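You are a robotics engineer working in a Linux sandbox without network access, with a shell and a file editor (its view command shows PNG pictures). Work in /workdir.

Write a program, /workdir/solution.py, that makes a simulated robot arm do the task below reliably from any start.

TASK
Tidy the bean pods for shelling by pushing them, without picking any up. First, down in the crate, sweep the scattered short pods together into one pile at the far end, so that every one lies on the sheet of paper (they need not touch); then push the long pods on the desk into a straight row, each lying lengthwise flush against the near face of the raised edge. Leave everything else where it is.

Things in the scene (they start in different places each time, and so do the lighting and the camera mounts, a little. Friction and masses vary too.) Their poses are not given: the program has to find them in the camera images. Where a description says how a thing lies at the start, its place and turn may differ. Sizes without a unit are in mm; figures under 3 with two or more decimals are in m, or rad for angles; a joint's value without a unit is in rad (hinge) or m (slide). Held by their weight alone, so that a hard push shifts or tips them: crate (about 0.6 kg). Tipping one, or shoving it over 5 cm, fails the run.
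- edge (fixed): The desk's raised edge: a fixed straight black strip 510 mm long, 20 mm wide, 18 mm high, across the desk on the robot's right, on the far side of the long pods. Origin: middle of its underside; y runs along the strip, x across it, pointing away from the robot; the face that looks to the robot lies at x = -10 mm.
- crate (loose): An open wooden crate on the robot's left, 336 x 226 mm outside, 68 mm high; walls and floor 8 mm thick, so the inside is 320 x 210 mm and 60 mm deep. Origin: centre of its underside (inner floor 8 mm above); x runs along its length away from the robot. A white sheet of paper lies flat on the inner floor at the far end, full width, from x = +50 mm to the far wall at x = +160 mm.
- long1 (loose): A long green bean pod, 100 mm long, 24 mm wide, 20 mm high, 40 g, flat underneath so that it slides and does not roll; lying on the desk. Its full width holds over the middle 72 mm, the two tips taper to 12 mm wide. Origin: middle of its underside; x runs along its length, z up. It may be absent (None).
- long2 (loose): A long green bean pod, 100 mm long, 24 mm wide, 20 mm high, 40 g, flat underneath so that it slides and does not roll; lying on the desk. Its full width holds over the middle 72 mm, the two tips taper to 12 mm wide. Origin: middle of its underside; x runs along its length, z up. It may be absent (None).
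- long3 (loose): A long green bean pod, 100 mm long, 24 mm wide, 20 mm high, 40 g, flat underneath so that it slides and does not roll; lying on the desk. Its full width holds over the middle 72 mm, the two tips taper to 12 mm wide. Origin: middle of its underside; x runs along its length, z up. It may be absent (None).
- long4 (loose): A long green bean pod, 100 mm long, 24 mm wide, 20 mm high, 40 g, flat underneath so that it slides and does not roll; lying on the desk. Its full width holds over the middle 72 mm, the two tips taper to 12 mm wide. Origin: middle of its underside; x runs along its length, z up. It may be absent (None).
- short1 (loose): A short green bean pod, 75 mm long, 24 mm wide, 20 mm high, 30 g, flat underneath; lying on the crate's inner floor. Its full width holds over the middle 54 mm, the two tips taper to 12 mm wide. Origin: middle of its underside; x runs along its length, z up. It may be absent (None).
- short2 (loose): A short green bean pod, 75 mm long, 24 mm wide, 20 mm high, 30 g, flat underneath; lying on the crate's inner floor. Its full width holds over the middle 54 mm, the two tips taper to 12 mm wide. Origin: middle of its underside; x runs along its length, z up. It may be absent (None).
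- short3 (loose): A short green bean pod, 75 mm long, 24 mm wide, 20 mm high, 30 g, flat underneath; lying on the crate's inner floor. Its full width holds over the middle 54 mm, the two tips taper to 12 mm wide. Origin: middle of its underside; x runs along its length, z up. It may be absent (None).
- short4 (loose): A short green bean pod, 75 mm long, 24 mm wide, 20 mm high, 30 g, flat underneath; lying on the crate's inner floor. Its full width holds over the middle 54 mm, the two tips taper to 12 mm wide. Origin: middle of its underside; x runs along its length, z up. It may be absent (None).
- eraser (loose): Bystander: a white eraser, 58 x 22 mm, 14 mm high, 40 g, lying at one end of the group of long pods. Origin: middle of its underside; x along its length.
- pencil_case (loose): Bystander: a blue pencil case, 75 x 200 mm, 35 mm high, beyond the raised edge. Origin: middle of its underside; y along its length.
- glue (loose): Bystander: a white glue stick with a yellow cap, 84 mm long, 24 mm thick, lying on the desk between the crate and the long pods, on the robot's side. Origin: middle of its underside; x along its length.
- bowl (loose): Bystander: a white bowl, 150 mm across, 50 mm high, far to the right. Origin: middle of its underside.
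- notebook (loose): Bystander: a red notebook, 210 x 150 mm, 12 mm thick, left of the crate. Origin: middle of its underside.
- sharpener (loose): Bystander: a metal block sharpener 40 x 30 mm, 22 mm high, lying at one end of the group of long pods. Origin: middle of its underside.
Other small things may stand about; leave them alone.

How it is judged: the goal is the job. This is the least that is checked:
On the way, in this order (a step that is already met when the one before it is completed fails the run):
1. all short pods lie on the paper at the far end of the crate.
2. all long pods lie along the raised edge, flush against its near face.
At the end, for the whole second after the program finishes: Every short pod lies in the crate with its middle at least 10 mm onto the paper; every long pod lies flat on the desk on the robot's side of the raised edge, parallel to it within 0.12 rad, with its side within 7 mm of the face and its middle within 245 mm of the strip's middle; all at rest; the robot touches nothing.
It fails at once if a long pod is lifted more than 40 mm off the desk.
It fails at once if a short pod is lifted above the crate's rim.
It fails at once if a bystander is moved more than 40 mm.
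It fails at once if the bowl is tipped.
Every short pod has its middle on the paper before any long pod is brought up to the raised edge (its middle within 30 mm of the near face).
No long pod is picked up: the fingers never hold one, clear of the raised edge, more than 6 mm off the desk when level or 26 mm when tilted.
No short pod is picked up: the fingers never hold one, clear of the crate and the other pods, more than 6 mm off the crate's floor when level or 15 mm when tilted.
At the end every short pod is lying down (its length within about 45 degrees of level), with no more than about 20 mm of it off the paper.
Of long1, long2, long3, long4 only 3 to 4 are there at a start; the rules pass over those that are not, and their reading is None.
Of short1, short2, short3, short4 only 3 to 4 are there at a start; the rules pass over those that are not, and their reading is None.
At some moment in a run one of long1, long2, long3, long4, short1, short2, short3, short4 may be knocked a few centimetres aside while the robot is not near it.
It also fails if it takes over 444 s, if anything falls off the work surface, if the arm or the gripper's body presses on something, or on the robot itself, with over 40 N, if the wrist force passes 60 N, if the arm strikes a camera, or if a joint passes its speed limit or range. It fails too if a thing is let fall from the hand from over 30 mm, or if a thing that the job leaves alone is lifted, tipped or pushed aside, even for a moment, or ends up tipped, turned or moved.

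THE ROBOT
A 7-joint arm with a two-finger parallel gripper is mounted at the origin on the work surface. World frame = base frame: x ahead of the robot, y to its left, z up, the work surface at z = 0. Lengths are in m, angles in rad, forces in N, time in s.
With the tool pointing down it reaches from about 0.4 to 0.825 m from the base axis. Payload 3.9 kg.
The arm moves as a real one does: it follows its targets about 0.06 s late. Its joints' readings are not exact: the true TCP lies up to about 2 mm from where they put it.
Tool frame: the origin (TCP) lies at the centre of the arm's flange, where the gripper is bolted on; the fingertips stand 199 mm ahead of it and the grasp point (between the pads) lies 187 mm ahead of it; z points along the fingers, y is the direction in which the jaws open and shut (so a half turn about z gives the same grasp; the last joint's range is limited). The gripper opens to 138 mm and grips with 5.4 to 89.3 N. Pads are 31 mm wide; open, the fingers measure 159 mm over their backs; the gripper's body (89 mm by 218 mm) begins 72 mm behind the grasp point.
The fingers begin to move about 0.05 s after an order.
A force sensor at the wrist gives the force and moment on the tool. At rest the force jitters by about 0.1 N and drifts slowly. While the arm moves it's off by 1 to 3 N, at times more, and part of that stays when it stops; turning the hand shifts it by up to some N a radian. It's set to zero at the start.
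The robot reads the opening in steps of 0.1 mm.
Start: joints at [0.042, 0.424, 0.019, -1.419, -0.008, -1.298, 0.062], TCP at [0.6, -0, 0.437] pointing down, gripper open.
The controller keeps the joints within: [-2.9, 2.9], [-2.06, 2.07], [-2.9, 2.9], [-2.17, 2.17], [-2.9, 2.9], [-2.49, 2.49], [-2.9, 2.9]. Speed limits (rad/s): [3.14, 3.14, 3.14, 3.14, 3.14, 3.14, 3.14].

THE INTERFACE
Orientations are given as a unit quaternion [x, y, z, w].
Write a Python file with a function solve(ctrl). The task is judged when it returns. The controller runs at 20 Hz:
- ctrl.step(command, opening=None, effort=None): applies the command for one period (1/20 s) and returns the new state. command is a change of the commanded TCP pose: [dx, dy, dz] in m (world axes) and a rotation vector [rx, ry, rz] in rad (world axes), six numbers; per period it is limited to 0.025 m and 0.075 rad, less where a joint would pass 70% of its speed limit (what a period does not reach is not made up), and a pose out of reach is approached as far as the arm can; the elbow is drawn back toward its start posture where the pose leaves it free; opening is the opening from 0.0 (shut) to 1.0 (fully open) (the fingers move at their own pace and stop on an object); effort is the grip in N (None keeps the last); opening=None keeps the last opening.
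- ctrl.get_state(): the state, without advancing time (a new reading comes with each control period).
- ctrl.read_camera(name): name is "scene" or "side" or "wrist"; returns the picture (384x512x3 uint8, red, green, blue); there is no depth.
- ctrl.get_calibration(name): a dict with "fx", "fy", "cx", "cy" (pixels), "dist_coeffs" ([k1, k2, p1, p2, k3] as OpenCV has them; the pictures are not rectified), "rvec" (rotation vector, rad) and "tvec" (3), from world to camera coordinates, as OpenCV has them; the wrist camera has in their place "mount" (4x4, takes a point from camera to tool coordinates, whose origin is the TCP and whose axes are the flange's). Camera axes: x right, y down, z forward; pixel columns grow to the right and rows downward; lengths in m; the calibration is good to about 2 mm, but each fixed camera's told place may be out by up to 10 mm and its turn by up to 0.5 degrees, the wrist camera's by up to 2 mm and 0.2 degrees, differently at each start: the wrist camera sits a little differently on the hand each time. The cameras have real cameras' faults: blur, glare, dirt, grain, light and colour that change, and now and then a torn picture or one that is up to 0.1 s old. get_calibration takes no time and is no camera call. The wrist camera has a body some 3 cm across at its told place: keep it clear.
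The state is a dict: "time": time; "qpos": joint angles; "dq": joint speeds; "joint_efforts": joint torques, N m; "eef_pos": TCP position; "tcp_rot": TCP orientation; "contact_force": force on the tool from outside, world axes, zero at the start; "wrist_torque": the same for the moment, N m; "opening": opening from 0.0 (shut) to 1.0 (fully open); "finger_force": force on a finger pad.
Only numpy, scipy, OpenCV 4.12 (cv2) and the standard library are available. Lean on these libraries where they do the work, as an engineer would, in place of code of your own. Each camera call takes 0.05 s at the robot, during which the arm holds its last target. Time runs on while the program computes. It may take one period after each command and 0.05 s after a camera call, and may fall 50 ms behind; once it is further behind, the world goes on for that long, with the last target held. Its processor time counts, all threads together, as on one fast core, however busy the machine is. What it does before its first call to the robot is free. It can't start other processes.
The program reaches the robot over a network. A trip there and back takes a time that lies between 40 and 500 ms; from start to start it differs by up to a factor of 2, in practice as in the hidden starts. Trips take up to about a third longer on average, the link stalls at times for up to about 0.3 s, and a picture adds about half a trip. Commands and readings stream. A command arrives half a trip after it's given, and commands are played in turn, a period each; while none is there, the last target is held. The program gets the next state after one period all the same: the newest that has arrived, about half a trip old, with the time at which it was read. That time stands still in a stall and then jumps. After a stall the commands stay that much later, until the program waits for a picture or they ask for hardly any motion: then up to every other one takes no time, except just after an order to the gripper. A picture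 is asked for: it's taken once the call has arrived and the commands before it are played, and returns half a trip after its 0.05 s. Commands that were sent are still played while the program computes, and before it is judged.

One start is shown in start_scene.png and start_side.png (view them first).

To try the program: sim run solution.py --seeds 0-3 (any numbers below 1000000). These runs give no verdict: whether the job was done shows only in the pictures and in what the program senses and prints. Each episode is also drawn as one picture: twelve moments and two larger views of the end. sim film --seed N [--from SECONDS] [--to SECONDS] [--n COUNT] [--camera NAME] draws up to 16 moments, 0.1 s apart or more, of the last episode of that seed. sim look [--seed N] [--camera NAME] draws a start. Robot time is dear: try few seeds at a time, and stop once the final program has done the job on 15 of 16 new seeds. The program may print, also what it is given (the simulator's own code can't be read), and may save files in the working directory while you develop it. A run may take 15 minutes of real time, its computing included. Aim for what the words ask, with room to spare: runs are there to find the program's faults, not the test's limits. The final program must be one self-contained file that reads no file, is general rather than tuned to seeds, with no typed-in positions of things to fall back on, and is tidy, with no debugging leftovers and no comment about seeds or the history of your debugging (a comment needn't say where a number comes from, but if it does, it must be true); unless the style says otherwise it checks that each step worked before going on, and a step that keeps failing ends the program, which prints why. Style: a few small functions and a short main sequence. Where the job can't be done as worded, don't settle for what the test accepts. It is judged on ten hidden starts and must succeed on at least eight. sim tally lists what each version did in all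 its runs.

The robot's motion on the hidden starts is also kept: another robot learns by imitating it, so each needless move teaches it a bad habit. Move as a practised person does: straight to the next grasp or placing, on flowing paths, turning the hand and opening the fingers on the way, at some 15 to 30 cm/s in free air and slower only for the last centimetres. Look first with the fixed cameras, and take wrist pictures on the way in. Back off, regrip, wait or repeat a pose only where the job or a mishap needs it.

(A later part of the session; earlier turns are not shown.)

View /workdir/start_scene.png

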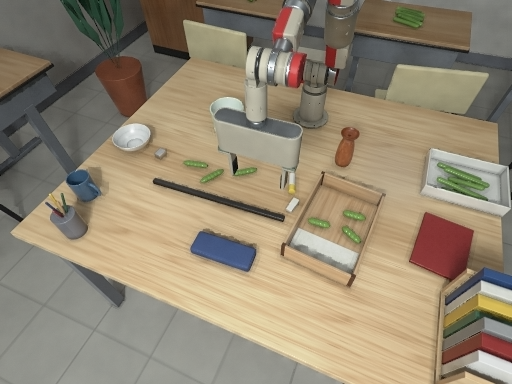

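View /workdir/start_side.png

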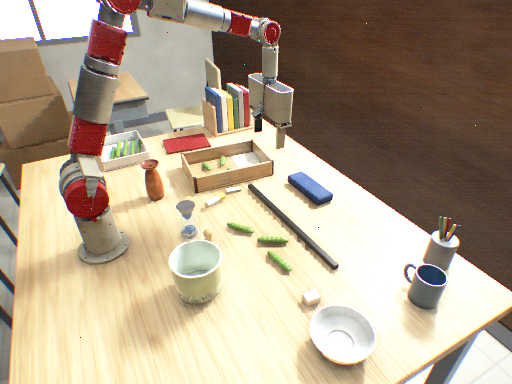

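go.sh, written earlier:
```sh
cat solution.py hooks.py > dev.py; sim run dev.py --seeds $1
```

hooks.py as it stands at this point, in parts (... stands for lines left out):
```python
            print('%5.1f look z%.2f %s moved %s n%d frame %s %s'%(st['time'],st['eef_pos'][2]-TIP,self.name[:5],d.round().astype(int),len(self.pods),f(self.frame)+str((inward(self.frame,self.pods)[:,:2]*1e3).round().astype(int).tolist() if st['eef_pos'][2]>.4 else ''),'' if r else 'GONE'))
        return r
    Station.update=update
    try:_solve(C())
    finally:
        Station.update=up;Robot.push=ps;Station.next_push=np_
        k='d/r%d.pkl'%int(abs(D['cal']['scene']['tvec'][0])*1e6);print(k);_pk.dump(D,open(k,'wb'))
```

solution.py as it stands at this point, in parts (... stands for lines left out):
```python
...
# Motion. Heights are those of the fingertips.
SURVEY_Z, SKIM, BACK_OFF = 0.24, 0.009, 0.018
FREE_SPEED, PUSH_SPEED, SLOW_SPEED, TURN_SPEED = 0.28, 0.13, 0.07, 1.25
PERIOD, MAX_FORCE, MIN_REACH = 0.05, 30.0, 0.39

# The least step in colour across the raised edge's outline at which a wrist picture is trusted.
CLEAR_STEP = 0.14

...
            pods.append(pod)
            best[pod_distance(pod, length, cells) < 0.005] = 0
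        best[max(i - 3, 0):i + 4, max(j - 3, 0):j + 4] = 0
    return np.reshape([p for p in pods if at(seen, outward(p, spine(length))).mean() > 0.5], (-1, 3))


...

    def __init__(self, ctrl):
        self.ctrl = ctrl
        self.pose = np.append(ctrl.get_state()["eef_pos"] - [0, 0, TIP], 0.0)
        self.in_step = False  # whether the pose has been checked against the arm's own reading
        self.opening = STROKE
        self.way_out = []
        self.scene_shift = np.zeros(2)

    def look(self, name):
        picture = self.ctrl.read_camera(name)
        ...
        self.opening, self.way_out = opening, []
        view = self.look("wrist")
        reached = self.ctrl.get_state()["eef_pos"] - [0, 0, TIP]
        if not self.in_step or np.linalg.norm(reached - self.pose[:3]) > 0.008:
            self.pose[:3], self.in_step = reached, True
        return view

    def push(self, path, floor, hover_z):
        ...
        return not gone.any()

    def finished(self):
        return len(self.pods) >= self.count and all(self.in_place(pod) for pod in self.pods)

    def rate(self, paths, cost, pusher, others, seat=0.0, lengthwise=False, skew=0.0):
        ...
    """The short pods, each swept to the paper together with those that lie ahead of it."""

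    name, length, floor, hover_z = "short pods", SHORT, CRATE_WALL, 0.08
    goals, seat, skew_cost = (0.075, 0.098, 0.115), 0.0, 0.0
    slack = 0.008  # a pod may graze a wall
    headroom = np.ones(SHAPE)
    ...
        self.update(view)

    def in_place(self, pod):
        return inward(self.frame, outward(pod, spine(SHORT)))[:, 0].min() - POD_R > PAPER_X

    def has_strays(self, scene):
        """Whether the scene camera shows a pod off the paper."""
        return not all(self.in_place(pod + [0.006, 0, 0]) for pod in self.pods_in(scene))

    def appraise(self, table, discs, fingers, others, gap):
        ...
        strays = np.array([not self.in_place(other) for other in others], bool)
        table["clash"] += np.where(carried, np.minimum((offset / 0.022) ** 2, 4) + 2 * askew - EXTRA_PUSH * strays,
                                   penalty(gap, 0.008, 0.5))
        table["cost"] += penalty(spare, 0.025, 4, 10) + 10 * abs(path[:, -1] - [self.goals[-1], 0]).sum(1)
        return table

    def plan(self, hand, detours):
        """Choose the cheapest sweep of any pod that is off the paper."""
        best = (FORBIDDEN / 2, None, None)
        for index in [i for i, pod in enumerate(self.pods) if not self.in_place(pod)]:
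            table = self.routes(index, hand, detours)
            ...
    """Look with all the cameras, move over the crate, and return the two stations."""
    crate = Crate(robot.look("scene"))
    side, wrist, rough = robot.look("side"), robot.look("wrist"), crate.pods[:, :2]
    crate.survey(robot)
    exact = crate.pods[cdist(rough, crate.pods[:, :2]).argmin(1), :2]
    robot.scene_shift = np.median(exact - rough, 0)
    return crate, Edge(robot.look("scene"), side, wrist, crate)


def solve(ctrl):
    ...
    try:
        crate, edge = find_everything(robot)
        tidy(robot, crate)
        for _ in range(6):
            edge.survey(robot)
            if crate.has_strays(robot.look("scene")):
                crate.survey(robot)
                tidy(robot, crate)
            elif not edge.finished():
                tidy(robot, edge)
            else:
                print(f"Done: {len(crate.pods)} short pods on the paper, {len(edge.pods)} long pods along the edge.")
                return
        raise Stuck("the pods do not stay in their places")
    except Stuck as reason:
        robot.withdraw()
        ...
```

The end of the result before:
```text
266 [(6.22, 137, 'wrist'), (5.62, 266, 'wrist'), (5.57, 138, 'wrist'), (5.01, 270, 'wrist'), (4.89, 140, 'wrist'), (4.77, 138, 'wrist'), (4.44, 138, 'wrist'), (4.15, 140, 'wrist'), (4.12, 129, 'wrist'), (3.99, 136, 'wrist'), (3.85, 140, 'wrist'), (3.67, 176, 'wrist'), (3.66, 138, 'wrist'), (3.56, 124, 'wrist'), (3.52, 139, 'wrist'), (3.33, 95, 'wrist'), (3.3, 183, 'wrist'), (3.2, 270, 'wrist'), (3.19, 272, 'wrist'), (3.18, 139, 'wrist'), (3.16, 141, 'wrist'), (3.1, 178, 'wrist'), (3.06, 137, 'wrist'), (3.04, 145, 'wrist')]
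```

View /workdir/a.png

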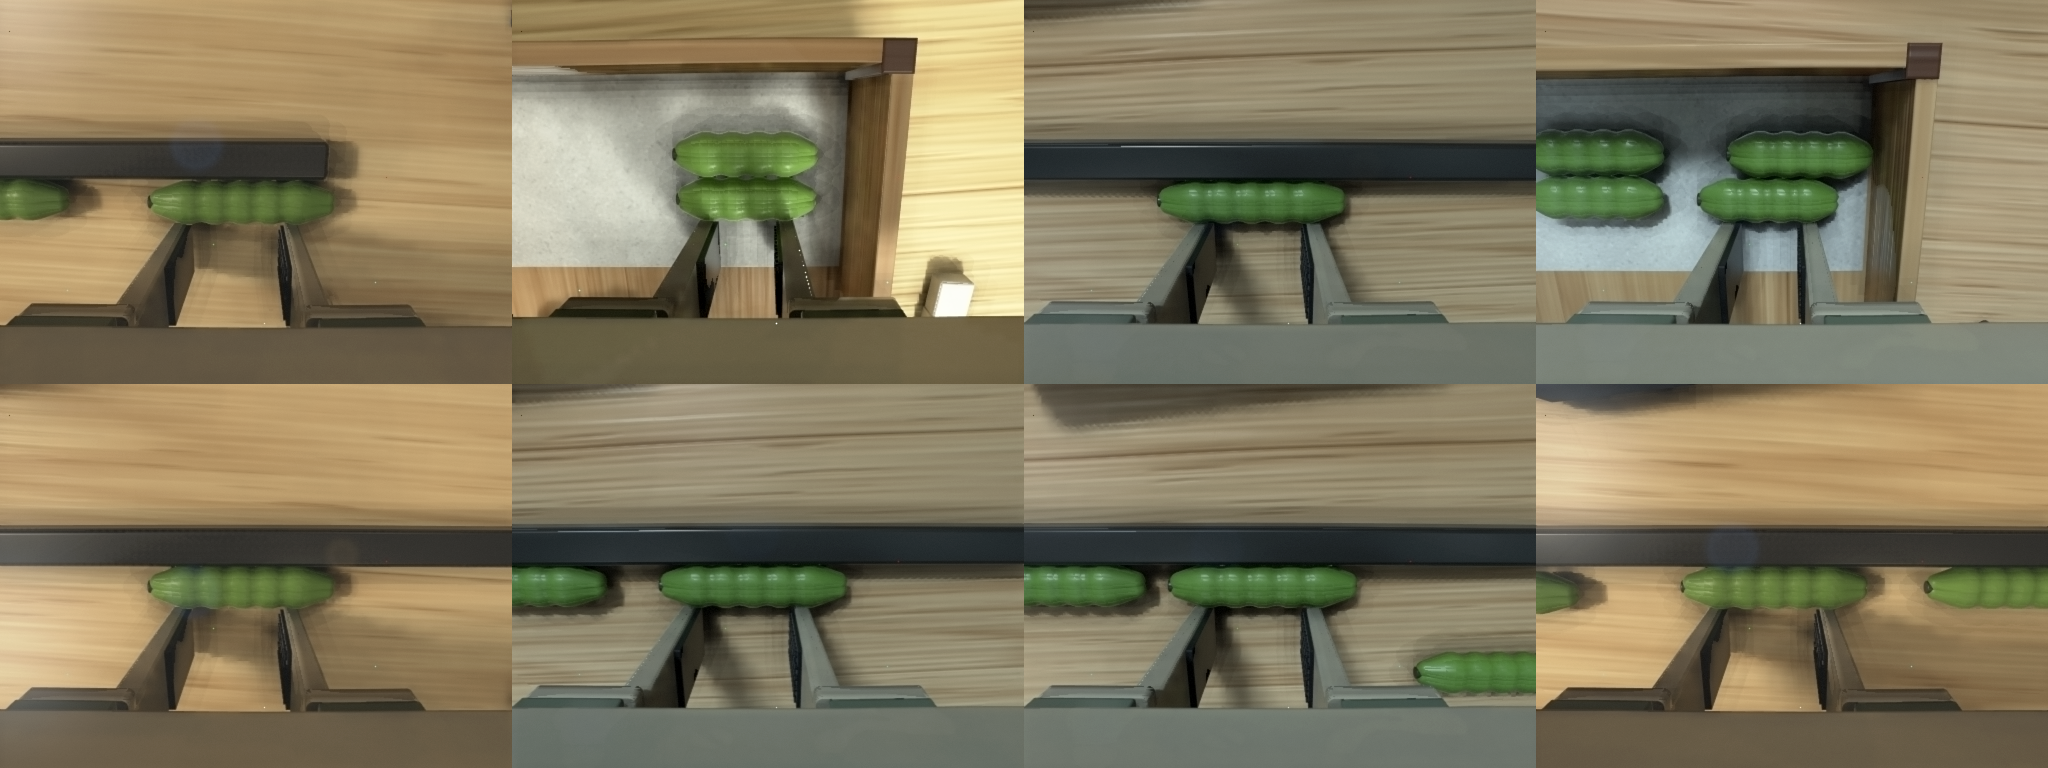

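```bash
cd /workdir; python3 - <<'E'
s=open('solution.py').read()
def rep(a,b):
    global s
    assert a in s,a
    s=s.replace(a,b)
rep("spine(length))).mean() > 0.5]","spine(length))).sum() >= 4]")
rep("(0.075, 0.098, 0.115)","(0.08, 0.098, 0.115)")
rep("+ 10 * abs(path[:, -1] - [self.goals[-1], 0]).sum(1)","""+ 10 * abs(path[:, -1] - [self.goals[-1], 0]).sum(1)
        table["cost"] += 25 * np.maximum(abs(path[:, -1, 1]) - 0.042, 0)  # draw the pile together""")
rep('''        return inward(self.frame, outward(pod, spine(SHORT)))[:, 0].min() - POD_R > PAPER_X
''','''        onto_paper = inward(self.frame, outward(pod, spine(SHORT)))[:, 0] - PAPER_X
        return onto_paper.min() > POD_R and onto_paper.mean() > 0.019
''')
rep("self.in_place(pod + [0.006, 0, 0])","self.in_place(pod)")
rep('''        self.pose = np.append(ctrl.get_state()["eef_pos"] - [0, 0, TIP], 0.0)
        self.in_step = False  # whether the pose has been checked against the arm's own reading
''','''        self.pose = np.append(START_TCP - [0, 0, TIP], 0.0)
''')
rep('''        if not self.in_step or np.linalg.norm(reached - self.pose[:3]) > 0.008:
            self.pose[:3], self.in_step = reached, True
''','''        if np.linalg.norm(reached - self.pose[:3]) > 0.008:  # part of a command was out of the arm's reach
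            self.pose[:3] = reached
''')
rep("PERIOD, MAX_FORCE, MIN_REACH = 0.05, 30.0, 0.39\n","PERIOD, MAX_FORCE, MIN_REACH = 0.05, 30.0, 0.39\nSTART_TCP = np.array([0.6, 0.0, 0.437])\n")
rep('''        for _ in range(6):
            edge.survey(robot)
            if crate.has_strays(robot.look("scene")):
                crate.survey(robot)
                tidy(robot, crate)
            elif not edge.finished():
                tidy(robot, edge)
            else:
                print(f"Done: {len(crate.pods)} short pods on the paper, {len(edge.pods)} long pods along the edge.")
                return
''','''        for _ in range(4):
            edge.survey(robot)
            if crate.has_strays(robot.look("scene")):
                crate.survey(robot)
                tidy(robot, crate)
                edge.survey(robot)
            if edge.finished():
                print(f"Done: {len(crate.pods)} short pods on the paper, {len(edge.pods)} long pods along the edge.")
                return
            tidy(robot, edge)
''')
rep('''    crate.survey(robot)
    exact = crate.pods[cdist(rough, crate.pods[:, :2]).argmin(1), :2]
    robot.scene_shift = np.median(exact - rough, 0)
''','''    crate.survey(robot)
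    shifts = [pod[:2] - spot for pod, spot in product(crate.pods, rough) if 0 < np.linalg.norm(pod[:2] - spot) < 0.03]
    if shifts:
        robot.scene_shift = np.median(shifts, 0)
''')
rep('''        self.way_out = []
        self.scene_shift = np.zeros(2)
''','''        self.way_out = []  # the legs that lead away from the last push
        self.scene_shift = np.zeros(2)  # what the scene camera's positions lack, judged by the wrist camera
''')
open('solution.py','w').write(s)
s=open('hooks.py').read()
s=s.replace("    try:_solve","""    hs=Crate.has_strays
    def has(self,v):
        print('   scene crate',(inward(self.frame,self.pods_in(v))[:,:2]*1e3).round().astype(int).tolist(),'wrist',(inward(self.frame,self.pods)[:,:2]*1e3).round().astype(int).tolist());return hs(self,v)
    Crate.has_strays=has
    try:_solve""").replace("Station.update=up;","Crate.has_strays=hs;Station.update=up;")
open('hooks.py','w').write(s)
E
awk 'length>120' solution.py; sed -n 1,330p solution.py
```

```bash
cd /workdir; sh go.sh 100-105 | tee run100.log | cut -c1-190
```

```text
"""Sweep the short pods onto the paper, then push the long pods into a row at the raised edge.

The pods are pushed with the outside of the fingers, along curves gentle enough that a pod
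stays square against them. Poses in the plane are (x, y, angle), in metres and radians.
"""
from collections import namedtuple
from functools import lru_cache
from itertools import permutations, product

import cv2
import numpy as np
from scipy.ndimage import convolve1d, map_coordinates
from scipy.optimize import linear_sum_assignment
from scipy.spatial.distance import cdist
from scipy.spatial.transform import Rotation

cv2.setNumThreads(1)

# Sizes of the things and of the hand.
LONG, SHORT, POD_R, POD_MID_Z = 0.100, 0.075, 0.012, 0.010
EDGE_HALF, EDGE_FACE, EDGE_MID_Z = 0.255, -0.010, 0.009
CRATE_INSIDE, CRATE_WALL, CRATE_RIM, PAPER_X = np.array([0.160, 0.105]), 0.008, 0.068, 0.050
TIP, STROKE, PAD_HALF, FINGER_THICK = 0.199, 0.138, 0.0155, 0.010
BODY_R, BODY_HALF, BODY_Z = 0.045, 0.109, 0.090
FINGER_R = 0.008  # of the discs that stand for a finger, with a margin
FEWEST_PODS, MOST_PODS = 3, 4

# Motion. Heights are those of the fingertips.
SURVEY_Z, SKIM, BACK_OFF = 0.24, 0.009, 0.018
FREE_SPEED, PUSH_SPEED, SLOW_SPEED, TURN_SPEED = 0.28, 0.13, 0.07, 1.25
PERIOD, MAX_FORCE, MIN_REACH = 0.05, 30.0, 0.39
START_TCP = np.array([0.6, 0.0, 0.437])

# The least step in colour across the raised edge's outline at which a wrist picture is trusted.
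CLEAR_STEP = 0.14

# Planning: the costs of a second push and of a collision, and the number of poses along a push.
EXTRA_PUSH, FORBIDDEN, SAMPLES = 1.5, 100.0, 20

# The overhead map of the desk: rows run along x, columns along y.
CELL, CORNER, SHAPE = 0.002, np.array([0.16, -0.68]), (340, 590)
CELLS = CORNER + CELL * np.moveaxis(np.indices(SHAPE), 0, -1)


class Stuck(Exception):
    """A step failed for good."""


# ---------------------------------------------------------------- plane geometry

def wrap(angle, period=2 * np.pi):
    return (angle + period / 2) % period - period / 2


def outward(frame, local):
    """Points or poses given in a frame, expressed in the frame's parent."""
    frame, local = np.asarray(frame), np.asarray(local)
    c, s, x, y = np.cos(frame[..., 2]), np.sin(frame[..., 2]), local[..., 0], local[..., 1]
    turn = [frame[..., 2] + local[..., 2]] if local.shape[-1] == 3 else []
    return np.stack([frame[..., 0] + c * x - s * y, frame[..., 1] + s * x + c * y] + turn, -1)


def inward(frame, world):
    """Points or poses expressed in a frame."""
    return outward([0, 0, -frame[2]], world - np.append(frame[:2], 0)[:np.shape(world)[-1]])


def spine(length):
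    """Centres of the discs that make up a pod."""
    return np.linspace([POD_R - length / 2, 0], [length / 2 - POD_R, 0], 5)


def pod_distance(pod, length, points):
    """Signed distance of points from a pod's outline."""
    local = inward(pod, points)
    return np.hypot(np.maximum(abs(local[..., 0]) + POD_R - length / 2, 0), local[..., 1]) - POD_R


def box_distance(frame, half, points):
    """Signed distance of points from a rectangle, measured along its axes."""
    local = abs(inward(frame, points))
    return np.maximum(local[..., 0] - half[0], local[..., 1] - half[1])


def at(grid, points):
    """A map's values at the given points."""
    index = np.rint((points - CORNER) / CELL).astype(int)
    return grid[index[..., 0].clip(0, SHAPE[0] - 1), index[..., 1].clip(0, SHAPE[1] - 1)]


def room_around(mask):
    """Map of the distance to the nearest set cell."""
    return CELL * (cv2.distanceTransform(np.uint8(~mask), cv2.DIST_L2, 5).clip(0, 500) - 0.5)


# ---------------------------------------------------------------- seeing

class View:
    """A picture, as colours relative to the wood, that can be laid over the map at any height."""

    def __init__(self, picture, calibration, state, shift):
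        c = calibration
        self.lens = np.array([[c["fx"], 0, c["cx"]], [0, c["fy"], c["cy"]], [0, 0, 1]])
        self.distortion = np.asarray(c["dist_coeffs"], float)
        free = np.ones(picture.shape[:2], np.uint8)
        if "mount" in c:
            tool = np.eye(4)
            tool[:3, :3] = Rotation.from_quat(state["tcp_rot"]).as_matrix()
            tool[:3, 3] = state["eef_pos"]
            self.camera = np.linalg.inv(tool @ c["mount"])[:3]
            self.hide_hand(free, np.linalg.inv(c["mount"]), state["opening"] * STROKE / 2)
        else:
            turn = Rotation.from_rotvec(c["rvec"]).as_matrix()
            self.camera = np.c_[turn, c["tvec"] - turn[:, :2] @ shift]
        r, g, b = cv2.split(np.log(cv2.GaussianBlur(np.float32(picture), (0, 0), 0.8) + 6))
        self.layers = np.dstack([g - r, b - (r + g) / 2, r, free])
        wood = self.overhead(0.0)
        self.layers[..., :3] -= [np.percentile(layer[wood[3]][::7], share)
                                 for layer, share in zip(wood, (40, 40, 55))]
        self.layers[picture[..., 0] > 248, 0] = 0  # clipped red would pass for green
        self.eye = -self.camera[:, :3].T @ self.camera[:, 3]

    def hide_hand(self, free, to_camera, half_opening):
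        """Blank out the fingers, their slides and the gripper's body in a wrist picture."""
        for side in (1, -1):
            corners = np.array([[x, side * (half_opening + y), z] for x in (PAD_HALF, -PAD_HALF)
                                for z, thick in ((TIP, FINGER_THICK), (0.125, 0.014))
                                for y in (-0.001, thick)])
            pixels = cv2.projectPoints(corners, cv2.Rodrigues(to_camera[:3, :3])[0], to_camera[:3, 3],
                                       self.lens, self.distortion)[0]
            cv2.fillConvexPoly(free, cv2.convexHull(np.int32(pixels)), 0)
        free[int(pixels[2, 0, 1]):] = 0
        free[:] = cv2.erode(free, np.ones((7, 7)))

    def move(self, seen_at, lies_at):
        """Correct the camera's pose so that a thing seen at one pose appears where it lies."""
        x, y, turn = outward(seen_at, inward(lies_at, np.zeros(3)))
        c, s = np.cos(turn), np.sin(turn)
        self.camera = self.camera @ [[c, -s, 0, x], [s, c, 0, y], [0, 0, 1, 0], [0, 0, 0, 1]]

    def overhead(self, z):
        """Maps of green, blue, brightness and of what is seen, for things at height z."""
        plane = self.camera @ [[0, CELL, CORNER[0]], [CELL, 0, CORNER[1]], [0, 0, z], [0, 0, 1]]
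        maps = cv2.initUndistortRectifyMap(self.lens, self.distortion, np.linalg.inv(plane), np.eye(3),
                                           SHAPE[::-1], cv2.CV_32FC1)
        green, blue, bright, seen = cv2.split(cv2.remap(self.layers, *maps, cv2.INTER_LINEAR))
        return green - 0.45 * np.maximum(blue, 0), blue, bright, seen > 0.99


@lru_cache(None)
def pod_templates(length):
    """Pod-shaped filters, with a rim that counts against, at every 10 degrees."""
    patch = CELL * (np.moveaxis(np.indices((59, 59)), 0, -1) - 29)
    angles = np.arange(18) * np.pi / 18
    distances = [pod_distance(np.array([0, 0, a]), length, patch) for a in angles]
    return angles, [np.float32((d < -0.001) - 0.6 * ((d > 0.002) & (d < 0.007))) / np.sum(d < -0.001)
                    for d in distances]


def refine_pod(pod, length, green, seen):
    """Centre and axis of the green around a rough pose; hidden parts are filled in from the model."""
    low, high = (np.int32((pod[:2] + d - CORNER) / CELL).clip(0) for d in (-0.065, 0.065))
    window = np.s_[low[0]:high[0], low[1]:high[1]]
    points, green, seen = CELLS[window].reshape(-1, 2), green[window].ravel(), seen[window].ravel()
    for _ in range(8):
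        distance = pod_distance(pod, length, points)
        weight = np.where(seen, green * (distance < 0.002), distance < -0.0005) + 1e-9
        spread = np.cov(points.T, aweights=weight)
        pod = np.array([*np.average(points, 0, weight),
                        np.arctan2(2 * spread[0, 1], spread[0, 0] - spread[1, 1]) / 2])
    return pod


def find_pods(green, seen, length):
    """Poses of the pods in a map of green that are for the most part in view."""
    level = cv2.dilate(cv2.blur(green, (5, 5)), np.ones((9, 9))).clip(0.19)
    green = (green / level * 4 - 1.3).clip(0, 1)
    if np.sum(green > 0.5) < 100:
        return np.empty((0, 3))
    x, y, w, h = cv2.boundingRect(np.uint8(green > 0.5))
    window = np.s_[max(y - 15, 0):y + h + 15, max(x - 15, 0):x + w + 15]
    evidence = np.float32(np.where(seen, green, 0.3))[window]
    angles, templates = pod_templates(length)
    scores = np.array([cv2.filter2D(evidence, -1, t, borderType=cv2.BORDER_CONSTANT) for t in templates])
    best, cells, pods = scores.max(0), CELLS[window], []
    while best.max() > 0.5:
        i, j = np.unravel_index(best.argmax(), best.shape)
        pod = refine_pod(np.array([*cells[i, j], angles[scores[:, i, j].argmax()]]), length, green, seen)
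        discs = outward(pod, spine(length))
        if all(pod_distance(other, length, discs).min() > 0.003 for other in pods):
            pods.append(pod)
            best[pod_distance(pod, length, cells) < 0.005] = 0
        best[max(i - 3, 0):i + 4, max(j - 3, 0):j + 4] = 0
    return np.reshape([p for p in pods if at(seen, outward(p, spine(length))).sum() >= 4], (-1, 3))


def find_things(view, sharpness):
    """Maps of the low things that are white, grey, yellow or red rather than wood, and of what is seen."""
    green, blue, bright, seen = view.overhead(0.014)
    blue = blue - (cv2.medianBlur(np.uint8((blue * 200 + 128).clip(0, 255)), 101) - 128.0).clip(0, 20) / 200
    yellow = -blue * ((bright > -0.4) & (green < 0.12))
    colour = np.maximum.reduce([blue / 0.17, yellow / 0.22, -green / 0.25]) * seen
    sure, faint = (cv2.morphologyEx(np.uint8(colour > level), cv2.MORPH_OPEN, np.ones((3, 3))) > 0
                   for level in (1.0, 0.5))
    # Haze and dirt on the lens have soft outlines; things have sharp ones.
    sharp = colour - cv2.erode(np.where(seen, colour, 9).clip(0), np.ones((5, 5))) > sharpness
    return faint & (room_around(sure & sharp) < 0.012), seen


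def find_raised(views, heights, width):
    """Map of the things of a given least width that every view shows at all the given heights."""
    solid = np.ones(SHAPE, np.uint8)
    for view, z in product(views, heights):
        green, blue, bright, _ = view.overhead(z)
        solid &= room_around((green > 0.05) | (blue > 0.11) | (bright < -0.45)) < 0.006
    disc = cv2.getStructuringElement(cv2.MORPH_ELLIPSE, (round(width / CELL),) * 2)
    return cv2.morphologyEx(solid, cv2.MORPH_OPEN, disc) > 0


def fit_outline(layer, seen, frame, spans, corners):
    """The pose, within spans of a frame, at which the layer best steps up across a polygon's sides.

    Returns it with the mean height of that step.
    """
    corners = np.array(corners)
    sides = np.diff(corners, axis=0)
    lengths = np.linalg.norm(sides, axis=1)
    counts = np.int32(lengths / 0.012) + 2
    points = np.vstack([np.linspace(c, c + s, n + 2)[1:-1] for c, s, n in zip(corners, sides, counts)])
    normals = np.repeat(sides[:, ::-1] * [-1, 1] / lengths[:, None], counts, 0)
    spans, layer = np.array(spans), np.where(seen, layer, np.nan)
    for count in (15, 7, 7, 7):
        axes = [np.linspace(-span, span, count if span else 1) for span in spans]
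        poses = outward(frame, np.array(list(product(*axes))))
        spans = spans * 2.6 / (count - 1)
        gap = np.clip(spans[0], 0.003, 0.009)
        inside, outside = (map_coordinates(layer, (outward(poses[:, None], points + d * normals) - CORNER).T / CELL,
                                           order=1, cval=np.nan, prefilter=False) for d in (gap, -gap))
        step = np.nan_to_num(inside - outside).mean(0)
        frame = poses[step.argmax()]
    return frame, step.max()


def find_crate(view, rough):
    """The crate's pose, from the outline of the paper."""
    _, blue, _, seen = view.overhead(CRATE_WALL)
    far, side = CRATE_INSIDE
    frame, step = fit_outline(blue, seen, rough, (0.056, 0.056, 0.2),
                              [(far, side), (PAPER_X, side), (PAPER_X, -side), (far, -side)])
    if step < 0.06:
        raise Stuck("the paper is not to be seen")
    return frame


def fit_edge(view, rough, spans):
    """The raised edge's pose, from its dark, grey outline, and how clearly that shows."""
    _, blue, bright, seen = view.overhead(EDGE_MID_Z)
    half = -EDGE_FACE + EDGE_MID_Z * abs(inward(rough, view.eye[:2])[0]) / view.eye[2]
    outline = np.array([(-1, -1), (1, -1), (1, 1), (-1, 1), (-1, -1)]) * [half, EDGE_HALF]
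    return fit_outline(blue - 0.5 * bright, seen, rough, spans, outline)


def find_edge(view):
    """Rough pose of the raised edge, sought over the whole desk: its longest dark bar."""
    _, _, bright, seen = view.overhead(EDGE_MID_Z)
    dark = cv2.morphologyEx(bright, cv2.MORPH_BLACKHAT, np.ones((21, 1))) * seen
    along = cv2.blur(cv2.dilate(dark.clip(0, 0.6), np.ones((13, 1))), (round(2 * EDGE_HALF / CELL), 1),
                     borderType=cv2.BORDER_CONSTANT) * (CELLS[..., 1] < 0)
    middle = CELLS[np.unravel_index(along.argmax(), SHAPE)]
    frame, step = fit_edge(view, np.append(middle, 0), (0.035, 0.07, 0.14))
    if step < 0.1:
        raise Stuck("the raised edge is not to be seen")
    return frame


# ---------------------------------------------------------------- moving

class Robot:
    """The arm, with its commanded fingertip pose (x, y, z, yaw), and the cameras."""

    def __init__(self, ctrl):
        self.ctrl = ctrl
        self.pose = np.append(START_TCP - [0, 0, TIP], 0.0)
        self.opening = STROKE
        self.way_out = []  # the legs that lead away from the last push
        self.scene_shift = np.zeros(2)  # what the scene camera's positions lack, judged by the wrist camera

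    def look(self, name):
        picture = self.ctrl.read_camera(name)
        shift = self.scene_shift * (name == "scene")
        return View(picture, self.ctrl.get_calibration(name), self.ctrl.get_state(), shift)

    def follow(self, legs, opening=None, opening_leg=0, max_force=np.inf):
        """Flow through legs of (x, y, z, yaw, speed). False if too large a force ends the move."""
        legs = np.array(legs, float)
        poses = np.vstack([self.pose, legs[:, :4]])
        steps = np.diff(poses, axis=0)
        spans = np.maximum(np.linalg.norm(steps[:, :3], axis=1) / legs[:, 4], abs(steps[:, 3]) / TURN_SPEED)
        times = np.append(0, np.cumsum(spans + 1e-6))
        # A long, soft stop keeps the arm from swaying while the next picture is taken.
        beats = np.arange(15) + 0.5
        pace = np.convolve(np.ones(int(times[-1] / PERIOD) + 1), beats * np.exp(-beats / 2.7))
        clock = np.pad(np.append(0, np.cumsum(pace)) / pace.sum() * times[-1], (2, 3), "edge")
        track = np.stack([np.interp(clock, times, column) for column in poses.T], -1)
        rounding = np.hanning(9)[1:-1]
        for now, pose in zip(clock, convolve1d(track, rounding / rounding.sum(), 0, mode="nearest")):
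            step, self.pose = pose - self.pose, pose
            due = opening is not None and now >= times[opening_leg]
            state = self.ctrl.step([*step[:3], 0, 0, step[3]], opening / STROKE if due else None)
            if np.linalg.norm(state["contact_force"]) > max_force:
                return False
        return True

    def fly(self, hand, z, opening):
        """Leave the last push, go to a hand pose at height z and take a wrist picture."""
        self.follow(self.way_out + [[*hand[:2], z, hand[2], FREE_SPEED]], opening, len(self.way_out))
        self.opening, self.way_out = opening, []
        view = self.look("wrist")
        reached = self.ctrl.get_state()["eef_pos"] - [0, 0, TIP]
        if np.linalg.norm(reached - self.pose[:3]) > 0.008:  # part of a command was out of the arm's reach
            self.pose[:3] = reached
        return view

    def push(self, path, floor, hover_z):
        """Come down at the start of a hand path, follow it and take a wrist picture."""
        z = floor + SKIM
        legs = [[*path[0, :2], z + 0.025, path[0, 2], 0.2]] + [[*hand[:2], z, hand[2], PUSH_SPEED] for hand in path]
        legs[2][4] = SLOW_SPEED
        if self.follow(legs, max_force=MAX_FORCE):
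            clear = path[abs(np.linalg.norm(path[:, :2] - path[-1, :2], axis=1) - BACK_OFF).argmin(), :2]
```

```text
seed 100: ran (49.09 s, 2.38 s of it while the program computed)
  peaks (forces smoothed over 0.04 s; joint_speed as a share of its limit): {'wrist_N': 9.58, 'joint_speed': 0.35}
  printed:
      4.2 look z0.24 short moved [6 7 4] n3 frame (489.6 294.0 0.08)[[-74, 54], [-69, -55], [3, 67]] 
      7.1 look z0.08 short moved [2 2 2] n3 frame (489.6 294.0 0.08) 
     10.8 PUSH F c1.2 turn 0.00 len 198 err(along,across,ang) (4.5 -0.8 -0.07) now (98.8 56.9 -0.07) F [ 0. -0. -0.] n3 plan 0.22s 
     13.5 look z0.08 short moved [0 0 3] n3 frame (489.6 294.0 0.08) 
     17.1 PUSH F c0.6 turn -0.09 len 198 err(along,across,ang) (-1.9 2.3 -0.00) now (112.7 -31.2 -0.00) F [0. 0. 0.] n3 plan 0.08s 
     21.0 look z0.24 long  moved [5 3 5] n3 frame (578.1 -241.1 -0.08)[[-157, 34], [-83, 130], [-81, 302]] 
       scene crate [[100, 54], [115, -32]] wrist [[99, 55], [113, -31], [152, 67]]
     23.8 look z0.06 long  moved [2 2 0] n3 frame (578.1 -241.1 -0.08) 
     27.5 PUSH F c0.3 turn 0.42 len 175 err(along,across,ang) (1.9 -1.3 -0.01) now (-20.7 -40.5 -0.01) F [-0. -0. -1.] n3 plan 0.29s 
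     30.3 look z0.06 long  moved [0 2 0] n3 frame (578.0 -241.1 -0.08) 
     33.6 PUSH F c0.6 turn 0.08 len 105 err(along,across,ang) (6.1 -1.0 -0.01) now (-20.4 86.6 -0.01) F [-5. -1.  1.] n3 plan 0.20s 
     36.6 look z0.06 long  moved [0 0 5] n3 frame (577.5 -241.0 -0.08) 
     39.4 PUSH Bs c2.5 turn 0.00 len 110 err(along,across,ang) (3.1 -1.2 0.01) now (-67.5 201.9 0.19) F [ 0.  0. -0.] n3 plan 0.10s 
     41.8 look z0.06 long  moved [1 3 0] n3 frame (577.1 -241.0 -0.08) 
     44.2 PUSH F c0.2 turn -0.19 len 61 err(along,across,ang) (7.1 -1.0 -0.01) now (-20.4 202.2 -0.01) F [-5. -2.  4.] n3 plan 0.01s 
     47.1 look z0.24 long  moved [1 0 2] n3 frame (576.8 -241.0 -0.08)[[-20, 89], [-21, -41], [-20, 203]] 
       scene crate [[100, 55], [115, -33]] wrist [[99, 55], [113, -31], [152, 67]]
    Done: 3 short pods on the paper, 3 long pods along the edge.
    d/r174192.pkl
seed 101: ran (69.72 s, 3.93 s of it while the program computed)
  peaks (forces smoothed over 0.04 s; joint_speed as a share of its limit): {'wrist_N': 9.47, 'joint_speed': 0.39}
  printed:
      4.3 look z0.24 short moved [6 6 4] n3 frame (525.7 324.7 -0.02)[[-1, 57], [7, -55], [-76, -50]] 
      7.5 look z0.08 short moved [2 0 3] n3 frame (525.7 324.7 -0.02) 
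     11.2 PUSH F c1.2 turn 0.00 len 194 err(along,across,ang) (1.1 -1.7 0.08) now (99.7 -50.4 0.08) F [ 0. -0. -1.] n3 plan 0.22s 
     13.8 look z0.08 short moved [0 0 2] n3 frame (525.7 324.7 -0.02) 
     17.2 PUSH F c0.6 turn 0.00 len 145 err(along,across,ang) (-5.9 0.9 -0.01) now (114.1 27.9 -0.01) F [ 0.  0. -0.] n3 plan 0.06s 
     21.8 look z0.24 long  moved [5 1 2 2] n4 frame (614.5 -231.8 0.02)[[-181, 175], [-210, -164], [-101, 124], [-169, -48]] 
       scene crate [[113, 29], [97, -49], [115, -54]] wrist [[114, 28], [118, -58], [97, -51]]
     25.4 look z0.06 long  moved [0 0 3 0] n4 frame (612.5 -231.9 0.03) 
     27.4 look z0.06 long  moved [1 0 0 0] n4 frame (612.5 -231.9 0.03) 
     30.9 PUSH F c2.4 turn 0.34 len 107 err(along,across,ang) (4.9 -1.0 -0.01) now (-20.5 88.7 -0.01) F [-5. -1.  1.] n4 plan 0.82s 
     33.8 look z0.06 long  moved [0 3 0 0] n4 frame (612.1 -231.9 0.03) 
     37.4 PUSH F c0.5 turn -0.83 len 176 err(along,across,ang) (-1.2 -0.8 -0.00) now (-20.2 196.0 -0.00) F [-6.  0.  5.] n4 plan 0.14s 
     40.7 look z0.06 long  moved [0 0 0 5] n4 frame (611.6 -231.9 0.03) 
     44.1 PUSH F c0.3 turn -0.61 len 163 err(along,across,ang) (1.3 -2.0 -0.01) now (-20.2 -30.9 -0.01) F [-0. -0. -0.] n4 plan 0.10s 
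     47.1 look z0.06 long  moved [0 0 0 6] n4 frame (611.8 -231.9 0.03) 
     51.2 PUSH F c0.7 turn 0.46 len 227 err(along,across,ang) (10.8 -2.0 -0.02) now (-20.7 -134.7 -0.02) F [-0. -0. -0.] n4 plan 0.06s 
     54.3 look z0.24 long  moved [ 1 13  2 47] n4 frame (612.2 -231.9 0.03)[[-21, -29], [-21, 89], [-22, -135], [-65, 183]] 
       scene crate [[113, 29], [97, -49], [115, -54]] wrist [[114, 28], [118, -58], [97, -51]]
     57.3 look z0.06 long  moved [1 1 0 1] n4 frame (612.1 -231.9 0.03) 
     59.7 PUSH Bs c1.7 turn 0.00 len 25 err(along,across,ang) (4.9 -0.4 0.03) now (-64.1 202.5 0.04) F [-0.  0. -0.] n4 plan 0.12s 
     62.0 look z0.06 long  moved [2 2 0 0] n4 frame (611.8 -231.9 0.03) 
     64.6 PUSH F c0.1 turn -0.04 len 60 err(along,across,ang) (5.7 -1.2 0.01) now (-20.6 201.8 0.01) F [-6.  0.  2.] n4 plan 0.01s 
     67.6 look z0.24 long  moved [3 1 2 1] n4 frame (611.8 -231.9 0.03)[[-21, 90], [-22, -135], [-21, -29], [-21, 203]] 
       scene crate [[113, 29], [97, -49], [115, -54]] wrist [[114, 28], [118, -58], [97, -51]]
    Done: 3 short pods on the paper, 4 long pods along the edge.
    d/r236847.pkl
seed 102: ran (57.88 s, 4.85 s of it while the program computed)
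  peaks (forces smoothed over 0.04 s; joint_speed as a share of its limit): {'wrist_N': 9.59, 'joint_speed': 0.47}
  printed:
      3.7 look z0.24 short moved [10  9  8  7] n4 frame (517.5 292.0 0.04)[[-70, -64], [18, -55], [4, 56], [-66, 49]] 
      6.6 look z0.08 short moved [1 1 0 1] n4 frame (517.5 292.0 0.04) 
     10.0 PUSH F c1.0 turn 0.01 len 176 err(along,across,ang) (-1.8 -2.0 -0.05) now (100.0 45.6 -0.05) F [ 0.  0. -0.] n4 plan 0.33s 
     12.7 look z0.08 short moved [0 0 2 2] n4 frame (517.5 292.0 0.04) 
     16.0 PUSH F c1.0 turn 0.02 len 179 err(along,across,ang) (-0.0 -4.0 -0.03) now (102.0 -43.3 -0.03) F [ 0.  0. -0.] n4 plan 0.11s 
     19.8 look z0.24 long  moved [1 6 5 5] n4 frame (516.7 -157.8 0.03)[[-56, 104], [-148, -163], [-130, -12], [-103, -68]] 
       scene crate [[103, -41], [102, 45]] wrist [[122, -42], [102, 47], [102, -43], [123, 53]]
     22.9 look z0.06 long  moved [1 0 0 0] n4 frame (516.5 -157.8 0.03) 
     25.5 PUSH Bs c1.8 turn 0.00 len 55 err(along,across,ang) (0.2 -4.3 -0.00) now (-59.1 150.6 0.17) F [ 0.  0. -1.] n4 plan 0.57s 
     28.2 look z0.06 long  moved [0 0 0 0] n4 frame (516.0 -157.8 0.03) 
     30.9 PUSH F c0.1 turn -0.17 len 53 err(along,across,ang) (2.5 -0.8 -0.00) now (-21.0 158.0 -0.00) F [-7.  2.  5.] n4 plan 0.60s 
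     33.9 look z0.06 long  moved [0 4 2 2] n4 frame (515.9 -157.9 0.04) 
     36.8 PUSH Bs c2.2 turn 0.00 len 90 err(along,across,ang) (-1.2 1.1 0.04) now (-70.2 39.9 -0.78) F [ 0. -0. -1.] n4 plan 0.48s 
     39.1 look z0.06 long  moved [3 2 0 4] n4 frame (514.9 -157.9 0.03) 
     42.0 PUSH F c0.3 turn 0.32 len 83 err(along,across,ang) (14.2 -1.6 -0.01) now (-20.6 50.8 -0.01) F [-5.  3.  4.] n4 plan 0.07s 
     44.4 look z0.06 long  moved [6 4 0 2] n4 frame (515.1 -157.9 0.03) 
     47.4 PUSH F c0.5 turn 0.54 len 115 err(along,across,ang) (11.7 -1.8 -0.01) now (-20.7 -57.5 -0.01) F [ 0.  0. -0.] n4 plan 0.06s 
     49.9 look z0.06 long  moved [0 0 4 0] n4 frame (515.5 -157.9 0.03) 
     53.1 PUSH F c0.4 turn -0.60 len 143 err(along,across,ang) (1.3 -1.6 -0.01) now (-21.4 -177.0 -0.02) F [-0. -0. -1.] n4 plan 0.04s 
     55.9 look z0.24 long  moved [1 1 7 3] n4 frame (516.0 -157.9 0.03)[[-20, -177], [-20, -58], [-20, 47], [-20, 155]] 
       scene crate [[103, -41], [102, 45]] wrist [[122, -42], [102, 47], [102, -43], [123, 53]]
    Done: 4 short pods on the paper, 4 long pods along the edge.
    d/r189823.pkl
seed 103: ran (42.62 s, 2.12 s of it while the program computed)
  peaks (forces smoothed over 0.04 s; joint_speed as a share of its limit): {'wrist_N': 12.62, 'joint_speed': 0.37}
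  printed:
      3.4 look z0.24 short moved [10  6  4] n3 frame (528.0 238.0 0.02)[[6, -55], [-69, -65], [-70, 55]] 
      6.1 look z0.08 short moved [2 3 2] n3 frame (528.0 238.0 0.02) 
      9.4 PUSH F c1.0 turn 0.00 len 179 err(along,across,ang) (-2.2 -2.2 -0.04) now (100.2 -43.0 -0.04) F [ 0.  0. -1.] n3 plan 0.19s 
     12.0 look z0.08 short moved [0 0 2] n3 frame (528.0 238.0 0.02) 
     15.5 PUSH F c0.9 turn 0.00 len 201 err(along,across,ang) (-5.7 0.1 -0.03) now (114.9 37.9 -0.03) F [-0.  0. -0.] n3 plan 0.05s 
     19.4 look z0.24 long  moved [8 6 5] n3 frame (644.2 -157.9 0.01)[[-221, -168], [-215, 106], [-186, -35]] 
       scene crate [[116, 32], [100, -46], [118, -41]] wrist [[115, 38], [98, -43], [118, -39]]
     22.0 look z0.06 long  moved [0 1 3] n3 frame (644.2 -157.9 0.01) 
     25.6 PUSH F c0.4 turn -0.56 len 213 err(along,across,ang) (-0.8 1.0 0.01) now (-21.1 116.4 0.01) F [-8.  1.  7.] n3 plan 0.11s 
     28.4 look z0.06 long  moved [0 5 3] n3 frame (642.6 -157.9 0.02) 
     31.7 PUSH F c0.3 turn -0.40 len 178 err(along,across,ang) (-3.8 -1.1 -0.00) now (-20.3 -33.5 -0.00) F [-4.  2.  3.] n3 plan 0.06s 
     34.5 look z0.06 long  moved [0 5 0] n3 frame (642.1 -157.9 0.01) 
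     38.0 PUSH F c0.4 turn -0.45 len 210 err(along,across,ang) (-2.4 -1.1 -0.00) now (-20.9 -162.3 -0.00) F [ 0.  0. -1.] n3 plan 0.03s 
     40.7 look z0.24 long  moved [0 1 2] n3 frame (642.2 -157.9 0.01)[[-21, -163], [-23, 116], [-21, -34]] 
       scene crate [[116, 32], [101, -63]] wrist [[115, 38], [98, -43], [118, -39]]
    Done: 3 short pods on the paper, 3 long pods along the edge.
    d/r208744.pkl
seed 104: ran (43.98 s, 1.78 s of it while the program computed)
  peaks (forces smoothed over 0.04 s; joint_speed as a share of its limit): {'wrist_N': 15.69, 'joint_speed': 0.54}
  printed:
      3.8 look z0.24 short moved [3 4 6] n3 frame (510.3 240.9 -0.03)[[-59, 60], [0, 46], [11, -57]] 
      6.7 look z0.08 short moved [1 1 1] n3 frame (510.3 240.9 -0.03) 
     10.2 PUSH F c0.9 turn 0.00 len 176 err(along,across,ang) (1.1 -0.8 0.00) now (98.8 37.2 0.00) F [ 0. -0. -0.] n3 plan 0.16s 
     12.7 look z0.08 short moved [0 2 2] n3 frame (510.3 240.9 -0.03) 
     15.8 PUSH F c0.9 turn 0.00 len 127 err(along,across,ang) (-7.4 1.9 -0.01) now (113.1 -56.8 -0.01) F [ 0.  0. -0.] n3 plan 0.04s 
     19.5 look z0.24 long  moved [4 2 5] n3 frame (596.9 -215.3 -0.07)[[-146, -195], [-186, 27], [-179, 193]] 
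       scene crate [[114, -57], [98, 36], [115, 34]] wrist [[113, -57], [100, 37], [120, 33]]
     23.0 look z0.06 long  moved [2 0 0] n3 frame (598.7 -215.4 -0.06) 
     26.0 PUSH B c1.1 turn -0.05 len 139 err(along,across,ang) (-10.2 -1.6 0.06) now (-20.2 -203.6 0.06) F [-3. -1. -0.] n3 plan 0.08s 
     29.4 look z0.06 long  moved [0 3 0] n3 frame (598.7 -215.4 -0.06) 
     32.8 PUSH F c0.3 turn 0.10 len 182 err(along,across,ang) (1.7 0.7 -0.02) now (-21.7 27.1 -0.03) F [-8.  3.  7.] n3 plan 0.06s 
     35.6 look z0.06 long  moved [0 0 3] n3 frame (597.8 -215.4 -0.06) 
     39.1 PUSH F c0.4 turn 0.01 len 184 err(along,across,ang) (4.9 0.8 -0.02) now (-21.4 166.9 -0.02) F [-9.  1.  9.] n3 plan 0.04s 
     42.0 look z0.24 long  moved [ 1  2 18] n3 frame (596.9 -215.3 -0.06)[[-21, 25], [-21, 166], [-21, -186]] 
       scene crate [[114, -57], [98, 36], [115, 33]] wrist [[113, -57], [100, 37], [120, 33]]
    Done: 3 short pods on the paper, 3 long pods along the edge.
    d/r228266.pkl
seed 105: ran (55.48 s, 3.7 s of it while the program computed)
  peaks (forces smoothed over 0.04 s; joint_speed as a share of its limit): {'wrist_N': 9.9, 'joint_speed': 0.36}
  printed:
      3.7 look z0.24 short moved [16 15 13 13] n4 frame (479.6 293.1 -0.01)[[-70, 59], [11, -52], [2, 51], [-62, -58]] 
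      6.4 look z0.08 short moved [2 3 3 3] n4 frame (479.6 293.1 -0.01) 
      9.7 PUSH F c1.0 turn -0.11 len 170 err(along,across,ang) (-4.5 -2.0 0.00) now (100.0 -51.3 0.00) F [ 0.  0. -0.] n4 plan 0.30s 
     12.4 look z0.08 short moved [0 0 2 2] n4 frame (479.6 293.1 -0.01) 
     15.9 PUSH F c0.9 turn -0.01 len 183 err(along,across,ang) (4.3 -2.9 0.01) now (100.9 41.2 0.01) F [ 0.  0. -0.] n4 plan 0.12s 
     19.8 look z0.24 long  moved [5 5 8 7] n4 frame (562.9 -239.8 -0.01)[[-134, 10], [-89, 159], [-83, 287], [-96, -110]] 
       scene crate [[101, -54], [100, 42], [116, 43]] wrist [[99, -54], [121, 42], [120, -50], [101, 41]]
     22.8 look z0.06 long  moved [2 0 0 2] n4 frame (562.9 -239.8 -0.01) 
     26.2 PUSH F c0.4 turn -0.11 len 108 err(along,across,ang) (0.7 -2.2 -0.00) now (-20.6 -145.9 -0.01) F [ 0. -0. -1.] n4 plan 0.52s 
     29.0 look z0.06 long  moved [0 2 0 0] n4 frame (563.5 -239.8 -0.01) 
     32.9 PUSH F c0.7 turn -0.40 len 167 err(along,across,ang) (-6.3 -1.5 0.00) now (-20.3 -43.1 0.00) F [-5.  1.  3.] n4 plan 0.31s 
     35.6 look z0.06 long  moved [ 0  0  0 47] n4 frame (562.8 -239.8 -0.01) 
     38.2 PUSH Fs c2.4 turn 0.00 len 82 err(along,across,ang) (0.0 0.0 0.00) now (-140.7 111.3 0.74) F [ 0. -0. -1.] n4 plan 0.24s 
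     40.5 look z0.06 long  moved [0 0 0 3] n4 frame (562.8 -239.8 -0.01) 
     44.1 PUSH F c0.5 turn -0.74 len 152 err(along,across,ang) (1.7 -1.5 0.00) now (-20.3 77.1 0.00) F [-5. -1. -1.] n4 plan 0.07s 
     46.9 look z0.06 long  moved [0 0 3 0] n4 frame (562.6 -239.8 -0.01) 
     50.7 PUSH F c0.6 turn 0.01 len 182 err(along,across,ang) (9.3 -0.5 0.00) now (-21.1 206.5 0.00) F [-4. -1. -1.] n4 plan 0.03s 
     53.6 look z0.24 long  moved [7 2 1 2] n4 frame (562.3 -239.8 -0.01)[[-20, 80], [-20, 214], [-20, -44], [-20, -147]] 
       scene crate [[101, -54], [99, 42]] wrist [[99, -54], [121, 42], [120, -50], [101, 41]]
    Done: 4 short pods on the paper, 4 long pods along the edge.
    d/r246368.pkl
seed 100 drawn, picture: /workdir/pics/film_31_100.png
seed 101 drawn, picture: /workdir/pics/film_31_101.png
seed 102 drawn, picture: /workdir/pics/film_31_102.png
seed 103 drawn, picture: /workdir/pics/film_31_103.png
seed 104 drawn, picture: /workdir/pics/film_31_104.png
seed 105 drawn, picture: /workdir/pics/film_31_105.png
6 run
```

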